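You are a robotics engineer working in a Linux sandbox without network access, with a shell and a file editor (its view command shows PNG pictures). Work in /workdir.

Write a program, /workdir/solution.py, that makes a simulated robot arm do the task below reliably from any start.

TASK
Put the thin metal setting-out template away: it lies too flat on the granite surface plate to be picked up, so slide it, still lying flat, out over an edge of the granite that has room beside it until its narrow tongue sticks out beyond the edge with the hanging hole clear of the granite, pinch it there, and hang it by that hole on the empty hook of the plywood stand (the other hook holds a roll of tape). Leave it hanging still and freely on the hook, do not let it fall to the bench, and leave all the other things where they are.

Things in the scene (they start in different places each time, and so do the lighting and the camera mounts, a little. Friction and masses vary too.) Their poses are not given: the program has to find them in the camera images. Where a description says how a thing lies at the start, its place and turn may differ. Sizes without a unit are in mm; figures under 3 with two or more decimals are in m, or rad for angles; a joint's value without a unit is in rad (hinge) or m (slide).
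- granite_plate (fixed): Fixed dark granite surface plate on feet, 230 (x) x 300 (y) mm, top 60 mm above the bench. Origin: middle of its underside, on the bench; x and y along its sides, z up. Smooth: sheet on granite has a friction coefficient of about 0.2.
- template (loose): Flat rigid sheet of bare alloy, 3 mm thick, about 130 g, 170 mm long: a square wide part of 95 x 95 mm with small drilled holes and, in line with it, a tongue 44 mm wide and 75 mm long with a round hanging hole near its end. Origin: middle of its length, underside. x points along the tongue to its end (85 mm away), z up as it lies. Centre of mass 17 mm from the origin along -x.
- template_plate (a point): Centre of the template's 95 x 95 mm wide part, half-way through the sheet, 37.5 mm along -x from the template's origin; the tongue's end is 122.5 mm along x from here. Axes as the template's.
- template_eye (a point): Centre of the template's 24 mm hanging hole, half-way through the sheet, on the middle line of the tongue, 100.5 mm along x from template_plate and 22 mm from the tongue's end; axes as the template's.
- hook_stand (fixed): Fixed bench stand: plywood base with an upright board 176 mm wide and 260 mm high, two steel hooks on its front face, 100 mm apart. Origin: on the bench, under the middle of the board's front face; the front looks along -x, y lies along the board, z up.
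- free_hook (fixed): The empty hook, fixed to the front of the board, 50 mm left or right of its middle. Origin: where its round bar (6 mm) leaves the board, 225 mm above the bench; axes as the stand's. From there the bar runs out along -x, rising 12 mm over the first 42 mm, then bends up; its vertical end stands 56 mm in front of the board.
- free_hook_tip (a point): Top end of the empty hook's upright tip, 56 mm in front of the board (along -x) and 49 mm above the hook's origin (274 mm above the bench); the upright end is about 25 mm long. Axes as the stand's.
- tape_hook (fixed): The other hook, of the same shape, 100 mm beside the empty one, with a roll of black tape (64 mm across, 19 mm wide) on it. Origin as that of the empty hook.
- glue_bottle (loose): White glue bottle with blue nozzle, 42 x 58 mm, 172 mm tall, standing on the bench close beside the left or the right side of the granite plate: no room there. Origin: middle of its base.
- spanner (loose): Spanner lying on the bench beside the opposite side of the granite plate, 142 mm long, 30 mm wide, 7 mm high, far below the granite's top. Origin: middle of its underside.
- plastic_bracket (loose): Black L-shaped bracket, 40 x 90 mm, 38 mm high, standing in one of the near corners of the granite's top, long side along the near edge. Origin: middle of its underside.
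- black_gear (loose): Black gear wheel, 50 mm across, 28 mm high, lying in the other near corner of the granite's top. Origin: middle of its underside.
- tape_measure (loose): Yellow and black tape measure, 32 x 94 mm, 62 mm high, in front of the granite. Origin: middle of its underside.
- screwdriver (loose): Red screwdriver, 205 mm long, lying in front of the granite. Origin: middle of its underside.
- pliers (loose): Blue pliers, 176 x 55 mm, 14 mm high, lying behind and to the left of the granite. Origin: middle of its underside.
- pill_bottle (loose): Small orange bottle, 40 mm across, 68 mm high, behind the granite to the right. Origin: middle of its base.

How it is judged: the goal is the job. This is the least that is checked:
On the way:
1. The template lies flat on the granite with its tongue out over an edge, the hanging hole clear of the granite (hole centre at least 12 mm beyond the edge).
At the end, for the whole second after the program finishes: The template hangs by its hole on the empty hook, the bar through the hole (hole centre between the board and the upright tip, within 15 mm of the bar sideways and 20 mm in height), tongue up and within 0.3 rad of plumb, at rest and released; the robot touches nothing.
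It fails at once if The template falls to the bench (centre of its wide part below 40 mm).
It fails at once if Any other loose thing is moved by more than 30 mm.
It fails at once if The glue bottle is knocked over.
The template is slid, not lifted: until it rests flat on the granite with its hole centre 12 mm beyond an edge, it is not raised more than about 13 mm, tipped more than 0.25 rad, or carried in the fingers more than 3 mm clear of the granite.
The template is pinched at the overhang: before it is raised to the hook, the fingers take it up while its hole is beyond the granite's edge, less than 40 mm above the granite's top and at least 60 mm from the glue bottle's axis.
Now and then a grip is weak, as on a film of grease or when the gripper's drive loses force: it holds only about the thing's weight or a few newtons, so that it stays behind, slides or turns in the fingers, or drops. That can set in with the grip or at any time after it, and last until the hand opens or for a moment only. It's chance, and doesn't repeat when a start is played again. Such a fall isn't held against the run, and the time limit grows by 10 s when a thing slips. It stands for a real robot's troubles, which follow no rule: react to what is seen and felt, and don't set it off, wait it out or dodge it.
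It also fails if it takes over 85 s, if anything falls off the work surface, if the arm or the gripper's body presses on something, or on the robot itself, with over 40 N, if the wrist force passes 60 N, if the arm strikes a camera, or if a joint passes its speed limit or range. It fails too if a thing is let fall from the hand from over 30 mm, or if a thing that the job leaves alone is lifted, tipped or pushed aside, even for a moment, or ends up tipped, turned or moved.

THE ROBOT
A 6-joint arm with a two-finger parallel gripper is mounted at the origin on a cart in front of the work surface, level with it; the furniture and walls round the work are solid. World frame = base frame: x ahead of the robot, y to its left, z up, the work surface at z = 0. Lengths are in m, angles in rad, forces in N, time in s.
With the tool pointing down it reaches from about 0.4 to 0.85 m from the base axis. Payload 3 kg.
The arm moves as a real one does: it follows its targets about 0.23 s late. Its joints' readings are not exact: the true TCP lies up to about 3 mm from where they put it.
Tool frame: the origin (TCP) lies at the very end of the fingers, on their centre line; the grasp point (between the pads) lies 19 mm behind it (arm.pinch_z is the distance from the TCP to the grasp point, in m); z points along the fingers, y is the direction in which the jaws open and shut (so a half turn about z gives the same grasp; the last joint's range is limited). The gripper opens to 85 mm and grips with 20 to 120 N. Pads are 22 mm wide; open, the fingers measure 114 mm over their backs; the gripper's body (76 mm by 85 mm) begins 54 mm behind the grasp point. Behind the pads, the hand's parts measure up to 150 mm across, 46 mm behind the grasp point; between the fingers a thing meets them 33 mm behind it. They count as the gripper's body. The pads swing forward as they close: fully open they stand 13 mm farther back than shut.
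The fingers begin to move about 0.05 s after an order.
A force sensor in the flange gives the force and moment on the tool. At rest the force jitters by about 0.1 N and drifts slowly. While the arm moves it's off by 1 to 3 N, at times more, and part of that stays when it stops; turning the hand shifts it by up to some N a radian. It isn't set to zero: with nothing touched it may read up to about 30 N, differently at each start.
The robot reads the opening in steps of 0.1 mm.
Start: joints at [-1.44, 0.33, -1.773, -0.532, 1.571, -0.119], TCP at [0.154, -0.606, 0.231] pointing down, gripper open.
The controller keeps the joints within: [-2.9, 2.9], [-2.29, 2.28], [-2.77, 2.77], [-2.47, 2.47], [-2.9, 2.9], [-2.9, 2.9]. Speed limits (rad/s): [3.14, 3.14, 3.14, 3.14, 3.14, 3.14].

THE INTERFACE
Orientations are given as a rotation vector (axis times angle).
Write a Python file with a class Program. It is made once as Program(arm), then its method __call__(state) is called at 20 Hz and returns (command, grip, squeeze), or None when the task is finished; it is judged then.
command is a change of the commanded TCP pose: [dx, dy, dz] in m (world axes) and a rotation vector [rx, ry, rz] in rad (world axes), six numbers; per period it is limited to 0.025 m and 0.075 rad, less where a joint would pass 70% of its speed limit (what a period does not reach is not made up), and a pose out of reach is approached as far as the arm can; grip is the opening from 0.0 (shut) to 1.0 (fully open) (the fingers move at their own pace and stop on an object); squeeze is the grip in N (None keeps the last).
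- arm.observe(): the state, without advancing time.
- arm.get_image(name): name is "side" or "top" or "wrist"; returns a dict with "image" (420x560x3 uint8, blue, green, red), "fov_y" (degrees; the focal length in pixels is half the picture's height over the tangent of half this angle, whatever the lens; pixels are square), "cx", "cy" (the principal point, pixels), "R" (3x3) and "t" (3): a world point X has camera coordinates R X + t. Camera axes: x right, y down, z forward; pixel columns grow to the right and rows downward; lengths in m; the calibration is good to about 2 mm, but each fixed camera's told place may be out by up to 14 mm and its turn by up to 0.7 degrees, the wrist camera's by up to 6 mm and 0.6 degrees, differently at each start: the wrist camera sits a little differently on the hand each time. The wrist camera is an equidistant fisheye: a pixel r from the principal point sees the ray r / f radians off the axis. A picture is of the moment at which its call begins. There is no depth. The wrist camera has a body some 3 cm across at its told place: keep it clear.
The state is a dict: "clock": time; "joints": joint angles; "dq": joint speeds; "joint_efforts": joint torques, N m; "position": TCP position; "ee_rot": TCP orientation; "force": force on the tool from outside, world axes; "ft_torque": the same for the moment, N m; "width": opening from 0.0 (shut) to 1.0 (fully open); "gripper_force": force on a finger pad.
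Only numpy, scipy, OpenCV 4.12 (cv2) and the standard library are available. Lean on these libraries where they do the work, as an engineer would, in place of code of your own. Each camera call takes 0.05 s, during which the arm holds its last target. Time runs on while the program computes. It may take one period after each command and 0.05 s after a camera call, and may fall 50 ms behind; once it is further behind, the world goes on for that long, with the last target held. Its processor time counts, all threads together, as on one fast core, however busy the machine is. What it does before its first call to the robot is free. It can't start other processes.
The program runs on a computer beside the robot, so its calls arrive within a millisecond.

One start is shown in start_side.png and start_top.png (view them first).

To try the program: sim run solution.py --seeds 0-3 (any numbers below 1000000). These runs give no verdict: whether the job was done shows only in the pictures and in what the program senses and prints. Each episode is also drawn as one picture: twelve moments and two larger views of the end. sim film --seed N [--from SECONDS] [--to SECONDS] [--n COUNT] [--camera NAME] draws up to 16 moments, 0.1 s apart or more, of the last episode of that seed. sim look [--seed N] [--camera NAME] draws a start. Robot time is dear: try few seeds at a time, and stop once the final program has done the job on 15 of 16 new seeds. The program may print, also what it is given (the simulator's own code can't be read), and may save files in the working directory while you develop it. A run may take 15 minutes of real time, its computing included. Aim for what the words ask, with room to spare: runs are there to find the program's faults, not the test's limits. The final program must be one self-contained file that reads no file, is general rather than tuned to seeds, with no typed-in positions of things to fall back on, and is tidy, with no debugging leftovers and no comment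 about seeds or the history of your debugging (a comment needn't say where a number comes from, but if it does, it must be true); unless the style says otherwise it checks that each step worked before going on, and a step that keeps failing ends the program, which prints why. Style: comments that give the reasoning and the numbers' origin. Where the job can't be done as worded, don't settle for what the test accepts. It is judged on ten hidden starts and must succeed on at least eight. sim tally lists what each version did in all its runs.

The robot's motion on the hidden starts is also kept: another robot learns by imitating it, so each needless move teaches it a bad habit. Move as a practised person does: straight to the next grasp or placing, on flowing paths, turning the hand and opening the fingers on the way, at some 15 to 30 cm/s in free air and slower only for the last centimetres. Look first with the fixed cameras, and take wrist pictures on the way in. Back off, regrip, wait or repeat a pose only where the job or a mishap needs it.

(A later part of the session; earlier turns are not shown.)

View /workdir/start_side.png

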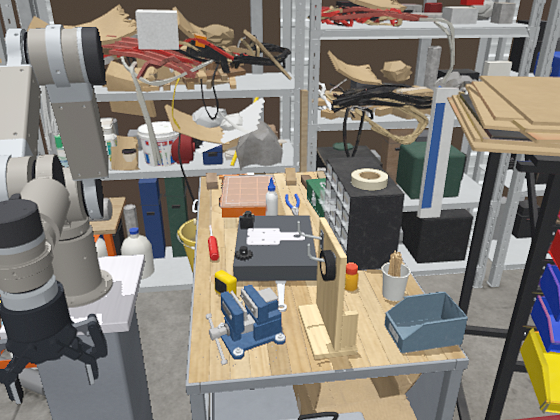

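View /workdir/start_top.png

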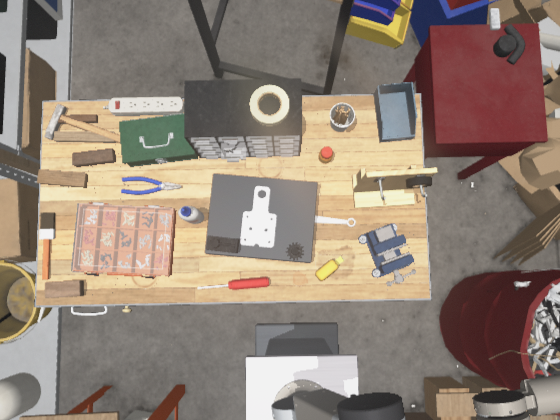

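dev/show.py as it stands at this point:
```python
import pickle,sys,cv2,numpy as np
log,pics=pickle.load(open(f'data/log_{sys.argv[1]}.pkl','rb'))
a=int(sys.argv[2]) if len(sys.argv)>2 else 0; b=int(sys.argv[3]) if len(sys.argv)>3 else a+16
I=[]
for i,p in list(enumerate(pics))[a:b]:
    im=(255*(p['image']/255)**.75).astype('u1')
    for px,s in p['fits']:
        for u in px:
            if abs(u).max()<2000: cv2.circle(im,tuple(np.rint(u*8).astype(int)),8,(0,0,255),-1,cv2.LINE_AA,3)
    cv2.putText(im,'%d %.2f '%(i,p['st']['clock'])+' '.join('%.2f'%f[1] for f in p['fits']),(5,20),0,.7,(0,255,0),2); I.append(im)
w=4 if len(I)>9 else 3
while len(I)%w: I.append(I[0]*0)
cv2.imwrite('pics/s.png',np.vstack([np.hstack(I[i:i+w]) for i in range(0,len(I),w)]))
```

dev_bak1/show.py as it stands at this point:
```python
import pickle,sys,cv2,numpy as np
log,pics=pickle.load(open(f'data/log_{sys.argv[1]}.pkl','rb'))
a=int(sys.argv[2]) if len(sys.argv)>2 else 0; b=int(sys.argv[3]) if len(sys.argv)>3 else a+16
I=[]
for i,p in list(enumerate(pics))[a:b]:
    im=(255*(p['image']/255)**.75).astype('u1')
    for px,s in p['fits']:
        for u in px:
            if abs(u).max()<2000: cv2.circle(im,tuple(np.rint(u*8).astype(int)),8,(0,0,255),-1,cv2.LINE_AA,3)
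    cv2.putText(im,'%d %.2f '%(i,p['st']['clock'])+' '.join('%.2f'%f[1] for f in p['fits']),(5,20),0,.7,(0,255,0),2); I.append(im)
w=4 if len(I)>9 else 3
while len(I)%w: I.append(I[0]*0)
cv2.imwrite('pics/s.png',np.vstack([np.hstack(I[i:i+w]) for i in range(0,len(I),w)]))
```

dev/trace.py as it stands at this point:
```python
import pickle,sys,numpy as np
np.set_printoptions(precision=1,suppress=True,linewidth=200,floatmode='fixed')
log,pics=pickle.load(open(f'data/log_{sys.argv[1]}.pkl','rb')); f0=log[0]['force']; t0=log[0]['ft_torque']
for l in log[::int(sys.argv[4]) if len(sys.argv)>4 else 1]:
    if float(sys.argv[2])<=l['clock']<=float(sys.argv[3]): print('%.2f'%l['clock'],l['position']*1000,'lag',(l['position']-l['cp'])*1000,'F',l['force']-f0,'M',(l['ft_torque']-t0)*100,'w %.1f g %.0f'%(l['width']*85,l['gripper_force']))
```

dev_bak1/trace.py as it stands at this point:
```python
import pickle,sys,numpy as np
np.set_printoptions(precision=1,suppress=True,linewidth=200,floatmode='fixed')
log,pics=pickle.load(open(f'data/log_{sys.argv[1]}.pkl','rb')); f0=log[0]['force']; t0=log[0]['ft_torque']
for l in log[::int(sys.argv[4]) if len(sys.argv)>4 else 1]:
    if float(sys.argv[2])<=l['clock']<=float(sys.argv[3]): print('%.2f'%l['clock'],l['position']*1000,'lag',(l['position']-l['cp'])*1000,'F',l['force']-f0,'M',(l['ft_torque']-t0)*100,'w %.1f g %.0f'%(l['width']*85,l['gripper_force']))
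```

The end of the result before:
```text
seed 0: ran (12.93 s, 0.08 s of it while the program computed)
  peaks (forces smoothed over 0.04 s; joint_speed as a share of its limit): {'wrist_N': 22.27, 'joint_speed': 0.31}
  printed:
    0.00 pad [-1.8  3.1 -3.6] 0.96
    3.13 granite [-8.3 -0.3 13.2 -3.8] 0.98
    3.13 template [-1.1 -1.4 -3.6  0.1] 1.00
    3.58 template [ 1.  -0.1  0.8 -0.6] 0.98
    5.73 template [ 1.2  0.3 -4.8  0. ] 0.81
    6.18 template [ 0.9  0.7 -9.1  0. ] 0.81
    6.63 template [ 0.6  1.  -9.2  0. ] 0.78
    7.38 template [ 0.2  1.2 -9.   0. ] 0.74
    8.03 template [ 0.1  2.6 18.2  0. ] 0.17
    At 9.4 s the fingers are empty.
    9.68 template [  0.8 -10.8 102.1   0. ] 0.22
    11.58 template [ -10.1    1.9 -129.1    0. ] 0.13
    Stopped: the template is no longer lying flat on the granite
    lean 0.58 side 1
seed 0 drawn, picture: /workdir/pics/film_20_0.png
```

View /workdir/pics/film_20_0.png

```bash
cd /workdir && python3 dev/show.py 0 5 14; python3 dev/trace.py 0 6.8 11 1 | cut -c1-170
```

View /workdir/pics/s.png

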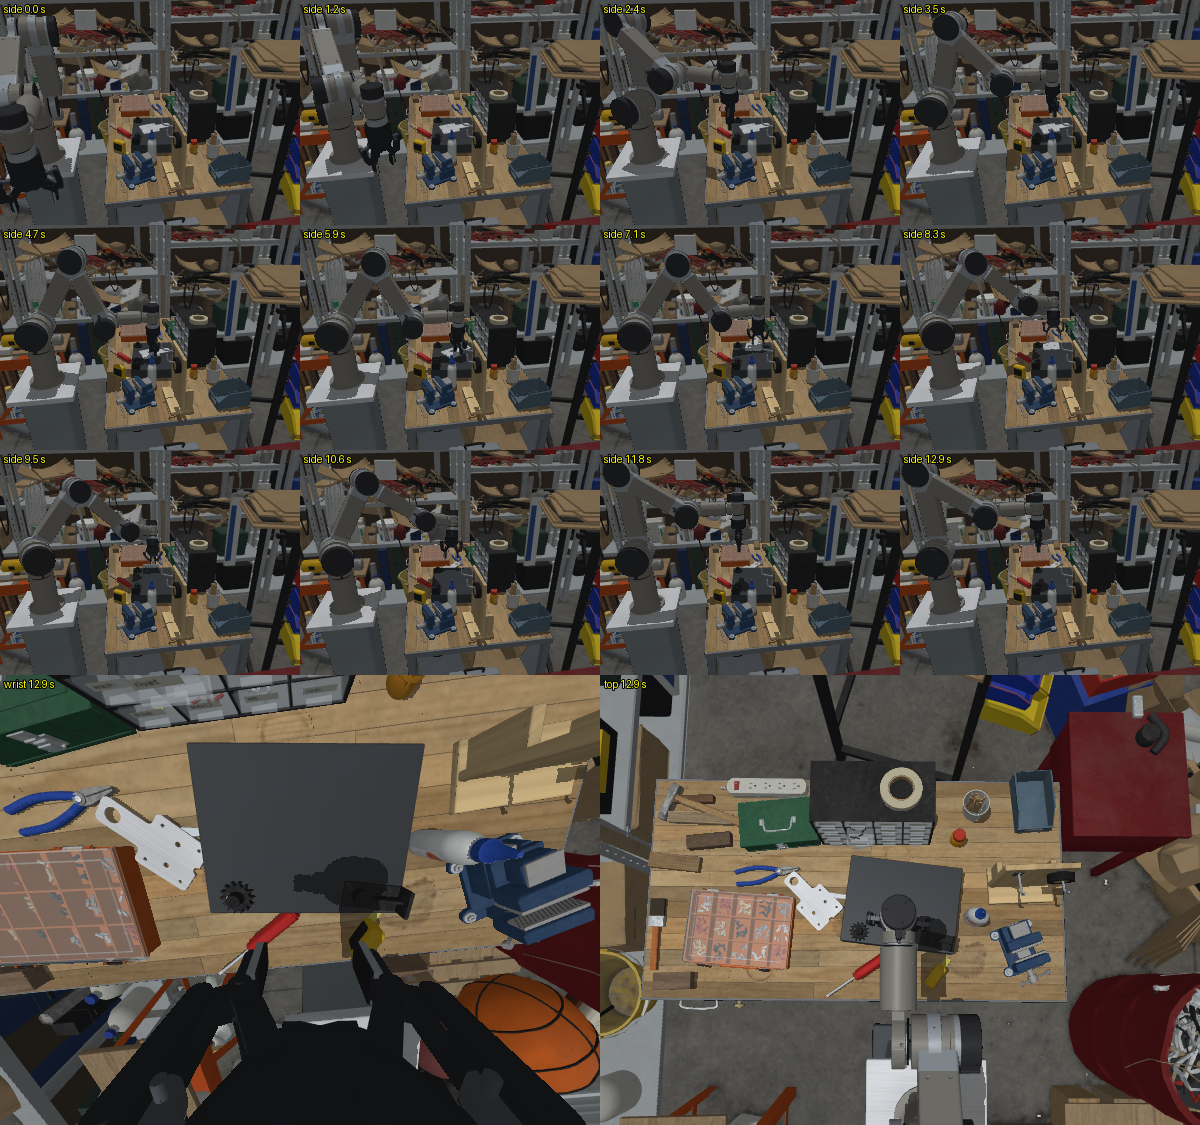

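```text
6.83 [604.7 146.3  59.5] lag [  5.1 -24.4   2.9] F [ -4.4 -12.4  17.4] M [-70.6  47.7  -5.0] w 46.2 g 14
6.88 [604.3 150.9  59.5] lag [  5.6 -24.3   2.9] F [ -3.4 -12.2  18.7] M [-72.0  47.6  -4.2] w 46.2 g 14
6.93 [603.8 155.5  59.5] lag [  5.9 -23.4   2.9] F [ -4.2 -12.1  17.9] M [-77.1  46.0  -2.6] w 46.2 g 14
6.98 [603.2 160.2  59.5] lag [  5.9 -21.8   2.9] F [ -4.3 -12.2  17.3] M [-80.5  45.7  -1.7] w 46.2 g 14
7.03 [602.5 164.8  59.5] lag [  5.8 -19.4   2.9] F [ -3.3 -13.2  17.4] M [-78.2  42.6  -0.6] w 46.2 g 14
7.08 [601.8 169.2  59.5] lag [  5.4 -16.5   2.9] F [ -3.6 -12.3  17.5] M [-81.7  46.7  -1.1] w 46.2 g 14
7.13 [601.1 173.3  59.5] lag [  4.8 -13.2   2.9] F [ -4.1 -12.1  18.0] M [-81.0  44.2  -0.5] w 46.2 g 14
7.18 [600.4 176.9  59.5] lag [ 4.1 -9.7  2.9] F [ -3.6 -11.8  17.4] M [-82.7  41.3  -0.9] w 46.2 g 14
7.23 [599.8 179.9  59.5] lag [ 3.5 -6.6  2.9] F [ -3.1 -11.7  16.8] M [-83.0  40.5  -0.5] w 46.2 g 14
7.28 [599.3 182.3  59.5] lag [ 3.0 -4.2  2.9] F [ -3.0 -12.7  17.1] M [-86.7  37.3   2.1] w 46.2 g 14
7.33 [598.9 184.0  59.5] lag [ 2.7 -2.5  2.9] F [ -3.6 -12.9  16.8] M [-86.3  40.5   0.9] w 46.2 g 14
7.38 [598.7 185.2  59.5] lag [ 3.9 -3.3  1.0] F [ -2.9 -13.0  17.3] M [-86.8  37.8   0.9] w 46.2 g 14
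7.48 [598.4 186.6  59.5] lag [ 3.6 -1.9 -1.7] F [ -2.5 -12.8  16.8] M [-89.3  36.4   1.6] w 46.2 g 14
7.53 [598.3 186.9  59.5] lag [ 3.7 -2.3 -4.5] F [ -1.7 -12.6  18.8] M [-90.8  21.8   2.3] w 46.2 g 15
7.58 [598.2 187.1  59.4] lag [ 4.1 -3.5 -7.4] F [ -0.3 -13.3  24.8] M [-100.8   10.3    2.9] w 46.2 g 17
7.63 [597.1 187.3  58.4] lag [  3.7  -5.3 -11.4] F [-2.4 -9.9  7.1] M [-41.8 -18.4  -4.8] w 52.1 g 3
7.68 [595.0 187.9  56.9] lag [  2.7  -7.4 -15.2] F [ -4.3 -10.0  -0.6] M [-41.6 -15.2  -6.4] w 59.2 g 0
7.73 [593.0 189.2  56.8] lag [  1.9  -9.5 -16.6] F [-4.1 -9.0 -1.4] M [-36.9 -14.2  -5.4] w 61.9 g 0
7.78 [592.5 189.9  59.0] lag [  2.9 -12.7 -15.1] F [-3.7 -9.4 -1.1] M [-37.9 -16.4  -6.1] w 62.0 g 0
7.83 [592.3 191.4  61.8] lag [  4.1 -15.3 -12.9] F [-3.7 -9.7  0.6] M [-37.5 -15.4  -6.6] w 62.0 g 0
7.88 [591.7 193.5  63.9] lag [  5.0 -17.3 -11.4] F [ -4.2 -10.2   0.8] M [-36.2 -14.1  -5.3] w 62.0 g 0
7.93 [590.8 195.9  65.4] lag [  5.5 -18.9 -10.6] F [-3.8 -9.1  0.7] M [-31.4 -16.8  -6.7] w 62.0 g 0
7.98 [589.6 198.9  66.5] lag [  5.8 -20.0 -10.1] F [ -4.5 -10.4   0.8] M [-25.9 -15.9  -5.0] w 62.0 g 0
8.03 [588.4 202.2  67.8] lag [  6.5 -21.7  -7.9] F [ -3.7 -10.5   0.0] M [-18.1 -16.2  -5.0] w 62.0 g 0
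8.13 [586.9 209.8  73.1] lag [  6.1 -17.1  -0.7] F [ -3.9 -10.1   1.3] M [ -8.7 -18.5  -5.4] w 62.0 g 0
8.18 [586.1 213.4  74.8] lag [  5.7 -14.9   3.4] F [-3.9 -9.6  2.1] M [ -5.7 -15.8  -4.8] w 62.0 g 0
8.23 [585.1 216.6  75.5] lag [  5.0 -12.3   7.3] F [ -4.0 -10.2   2.7] M [  0.0 -13.5  -2.9] w 62.0 g 0
8.28 [583.8 219.7  75.2] lag [ 3.7 -9.2 11.0] F [-3.6 -8.9  1.8] M [ 10.8 -16.0  -5.2] w 62.0 g 0
8.33 [582.7 222.6  74.4] lag [ 2.5 -6.4 14.3] F [ -3.7 -10.3   2.9] M [  8.9 -14.7  -5.2] w 62.0 g 0
8.38 [581.7 225.0  73.1] lag [ 1.6 -4.0 16.3] F [-4.8 -8.4  3.0] M [ 16.7 -14.0  -8.2] w 62.0 g 0
8.43 [581.1 226.8  71.2] lag [ 1.0 -2.2 17.0] F [-4.3 -9.5  2.7] M [ 18.2 -17.5  -4.2] w 62.0 g 0
8.48 [580.7 228.0  68.7] lag [ 0.6 -1.0 16.5] F [-3.8 -9.1  3.2] M [ 17.8 -17.3  -5.7] w 62.0 g 0
8.53 [580.5 228.5  65.8] lag [ 0.4 -0.5 14.9] F [-3.7 -7.7  2.2] M [ 22.9 -17.4  -5.8] w 62.0 g 0
8.58 [580.4 228.7  62.7] lag [ 0.2 -0.2 12.5] F [-4.3 -8.7  3.1] M [ 6.8 -5.4 -6.4] w 62.0 g 1
8.63 [580.2 228.7  59.8] lag [ 0.1 -0.2  9.6] F [-3.8 -9.2  3.9] M [ 9.2 -9.7 -3.8] w 62.0 g 1
8.68 [579.7 228.6  57.0] lag [-0.4 -0.4  6.8] F [-3.9 -8.8  3.2] M [ 14.2 -12.2  -6.9] w 62.0 g 1
8.73 [579.1 228.3  54.6] lag [-1.0 -0.6  4.4] F [-2.9 -8.2  3.6] M [ 21.3 -14.0  -8.0] w 62.0 g 1
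8.78 [578.7 228.2  52.8] lag [-1.5 -0.8  2.6] F [-3.3 -8.3  3.5] M [ 22.7 -12.3  -6.6] w 62.0 g 0
8.83 [578.4 228.0  51.6] lag [-1.8 -0.9  1.4] F [-4.6 -8.2  2.9] M [27.2 -6.5 -9.7] w 62.0 g 0
8.88 [578.7 228.2  51.1] lag [-1.4 -0.8  0.9] F [-4.3 -7.8  3.2] M [ 29.4  -9.5 -11.2] w 62.0 g 0
8.93 [579.2 228.4  50.9] lag [-1.0 -0.6  0.8] F [-4.7 -8.4  3.3] M [ 25.9 -12.8  -9.6] w 56.2 g 0
8.98 [579.6 228.5  51.0] lag [-0.6 -0.5  0.8] F [-3.4 -7.9  5.0] M [ 27.3 -32.4   8.4] w 49.0 g 1
9.03 [579.8 228.6  51.0] lag [-0.3 -0.4  0.8] F [-4.4 -6.8  7.7] M [ 10.4 -18.0  -5.6] w 41.4 g 3
9.08 [580.4 229.1  51.5] lag [0.3 0.1 1.3] F [-3.5 -3.7 10.7] M [ 28.4 -27.9   4.6] w 34.0 g 5
9.13 [580.7 229.5  51.8] lag [0.6 0.5 1.6] F [-3.1 -1.2 13.1] M [ 32.3 -21.4  -2.0] w 26.5 g 7
9.18 [580.9 229.7  52.0] lag [0.8 0.8 1.8] F [-3.3 -0.5 14.7] M [ 28.2 -13.3  -8.6] w 18.9 g 7
9.23 [580.9 229.9  52.0] lag [0.8 0.9 1.9] F [-3.7 -0.6 14.3] M [ 28.9  -7.5 -10.9] w 11.5 g 7
9.28 [580.9 229.9  52.0] lag [0.8 0.9 1.8] F [-3.6 -2.3 12.0] M [ 31.4 -11.4  -9.1] w 4.0 g 6
9.33 [580.9 229.9  52.0] lag [0.8 0.9 0.3] F [-3.6 -3.9  9.6] M [ 29.6 -15.5  -5.5] w 0.2 g 4
9.38 [580.9 229.9  52.0] lag [0.4 0.4 0.1] F [-3.4 -3.7  9.4] M [ 29.4 -12.0  -6.8] w 0.0 g 4
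9.43 [580.9 229.9  52.0] lag [0.4 0.4 0.1] F [-3.4 -4.2  9.6] M [ 30.4 -13.0  -6.6] w 0.0 g 4
9.48 [580.9 229.9  52.0] lag [0.4 0.5 0.2] F [-2.5 -1.6 12.8] M [ 35.2 -21.4  -0.9] w 5.9 g 6
9.53 [580.9 229.9  52.0] lag [0.4 0.5 0.2] F [-2.3 -1.2 13.2] M [ 33.1 -19.9  -1.0] w 13.2 g 7
9.58 [580.9 229.9  52.0] lag [0.4 0.5 0.1] F [-3.3 -3.6 10.2] M [ 28.5 -13.6  -4.5] w 20.7 g 5
9.63 [580.9 229.8  51.9] lag [0.3 0.4 0.1] F [-4.1 -7.4  4.7] M [ 26.7 -10.2  -8.9] w 28.2 g 1
9.68 [580.8 229.8  51.9] lag [ 0.3  0.4 -2.7] F [-4.0 -9.2  3.0] M [ 22.2 -15.3  -4.7] w 35.6 g 0
9.78 [580.8 229.8  51.9] lag [ 0.3  0.4 -5.5] F [-4.2 -9.7  3.0] M [ 18.2 -14.8  -4.2] w 50.5 g 0
9.83 [580.8 229.8  51.9] lag [ 0.3  0.4 -9.2] F [-4.0 -9.6  3.2] M [ 20.3 -15.4  -4.3] w 57.9 g 0
9.88 [580.8 229.8  51.9] lag [  0.3   0.4 -13.8] F [-4.0 -9.5  3.0] M [ 20.6 -14.5  -5.7] w 61.8 g 0
9.93 [580.8 229.8  51.9] lag [  0.3   0.4 -19.3] F [-4.0 -7.3  4.3] M [ 37.8  -8.1 -13.9] w 62.0 g 1
9.98 [580.1 229.4  52.9] lag [  0.2   1.0 -23.8] F [-4.3 -9.4  1.5] M [ 22.2 -16.0  -4.0] w 62.0 g 0
10.03 [579.3 229.1  55.2] lag [  0.6   2.5 -27.0] F [-4.2 -7.7  0.8] M [ 26.9 -13.7  -6.5] w 62.0 g 0
10.08 [579.2 229.1  59.1] lag [  2.3   5.4 -28.6] F [-3.8 -7.9  1.7] M [ 26.0 -15.0  -7.2] w 62.0 g 0
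10.13 [579.4 229.2  64.1] lag [  4.8   9.3 -29.1] F [-2.8 -8.6  0.9] M [ 24.5 -19.3  -2.3] w 62.0 g 0
10.18 [579.3 229.1  69.6] lag [  7.6  13.9 -29.0] F [-4.4 -8.4  1.4] M [ 22.9 -14.0  -7.3] w 62.0 g 0
10.23 [579.2 229.0  75.9] lag [ 11.0  19.5 -28.1] F [-5.0 -7.8  1.8] M [ 26.5 -15.9  -6.5] w 62.0 g 0
10.28 [579.5 228.5  82.9] lag [ 14.9  24.8 -26.6] F [-4.5 -8.3  1.2] M [ 27.7 -13.8  -6.2] w 62.0 g 0
10.33 [579.3 226.4  89.7] lag [ 18.2  28.4 -25.2] F [-3.3 -8.1  1.7] M [ 24.5 -18.2  -4.6] w 62.0 g 0
10.38 [577.4 222.9  95.3] lag [ 19.9  30.6 -25.0] F [-4.6 -8.1  1.2] M [ 22.6 -16.5  -7.0] w 62.0 g 0
10.43 [574.8 218.5 100.7] lag [ 20.8  32.0 -25.1] F [-4.0 -8.1  1.1] M [ 21.9 -19.2  -6.6] w 62.0 g 0
10.48 [572.0 213.7 106.2] lag [ 21.6  32.8 -25.1] F [-4.5 -8.0  2.0] M [ 19.0 -13.9  -7.9] w 62.0 g 0
10.53 [568.9 208.5 111.6] lag [ 22.0  33.4 -25.1] F [-4.2 -8.2  2.1] M [ 14.9 -16.4  -6.5] w 62.0 g 0
10.58 [565.4 202.9 116.9] lag [ 22.0  33.5 -25.3] F [-4.9 -7.8  2.2] M [ 13.8 -17.1  -8.0] w 62.0 g 0
10.63 [561.4 197.1 121.9] lag [ 21.6  33.4 -25.7] F [-3.9 -9.1  1.4] M [  8.9 -18.8  -6.6] w 62.0 g 0
10.68 [557.0 191.1 126.7] lag [ 20.7  33.1 -26.3] F [-4.4 -7.5  2.5] M [ 11.8 -16.9  -7.8] w 62.0 g 0
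10.73 [553.1 185.2 131.9] lag [ 20.4  32.9 -26.6] F [-5.5 -7.9  0.4] M [  8.8 -15.4  -9.1] w 62.0 g 0
10.78 [549.8 179.5 137.4] lag [ 20.6  33.0 -26.5] F [-6.3 -7.6  1.3] M [  7.6 -15.7 -11.2] w 62.0 g 0
10.83 [546.4 173.8 142.9] lag [ 20.7  32.9 -26.4] F [-6.0 -6.8  0.6] M [  5.8 -15.8  -9.7] w 62.0 g 0
10.88 [542.9 168.0 148.4] lag [ 20.7  32.9 -26.4] F [-5.5 -6.6  1.6] M [  5.1 -14.9 -11.2] w 62.0 g 0
10.93 [539.4 162.3 153.9] lag [ 20.7  32.9 -26.4] F [-5.7 -6.9 -0.2] M [  2.4 -13.4  -8.3] w 62.0 g 0
10.98 [535.9 156.5 159.3] lag [ 20.8  32.8 -26.4] F [-5.8 -6.5  0.3] M [ -1.5 -12.1  -8.9] w 62.0 g 0
```

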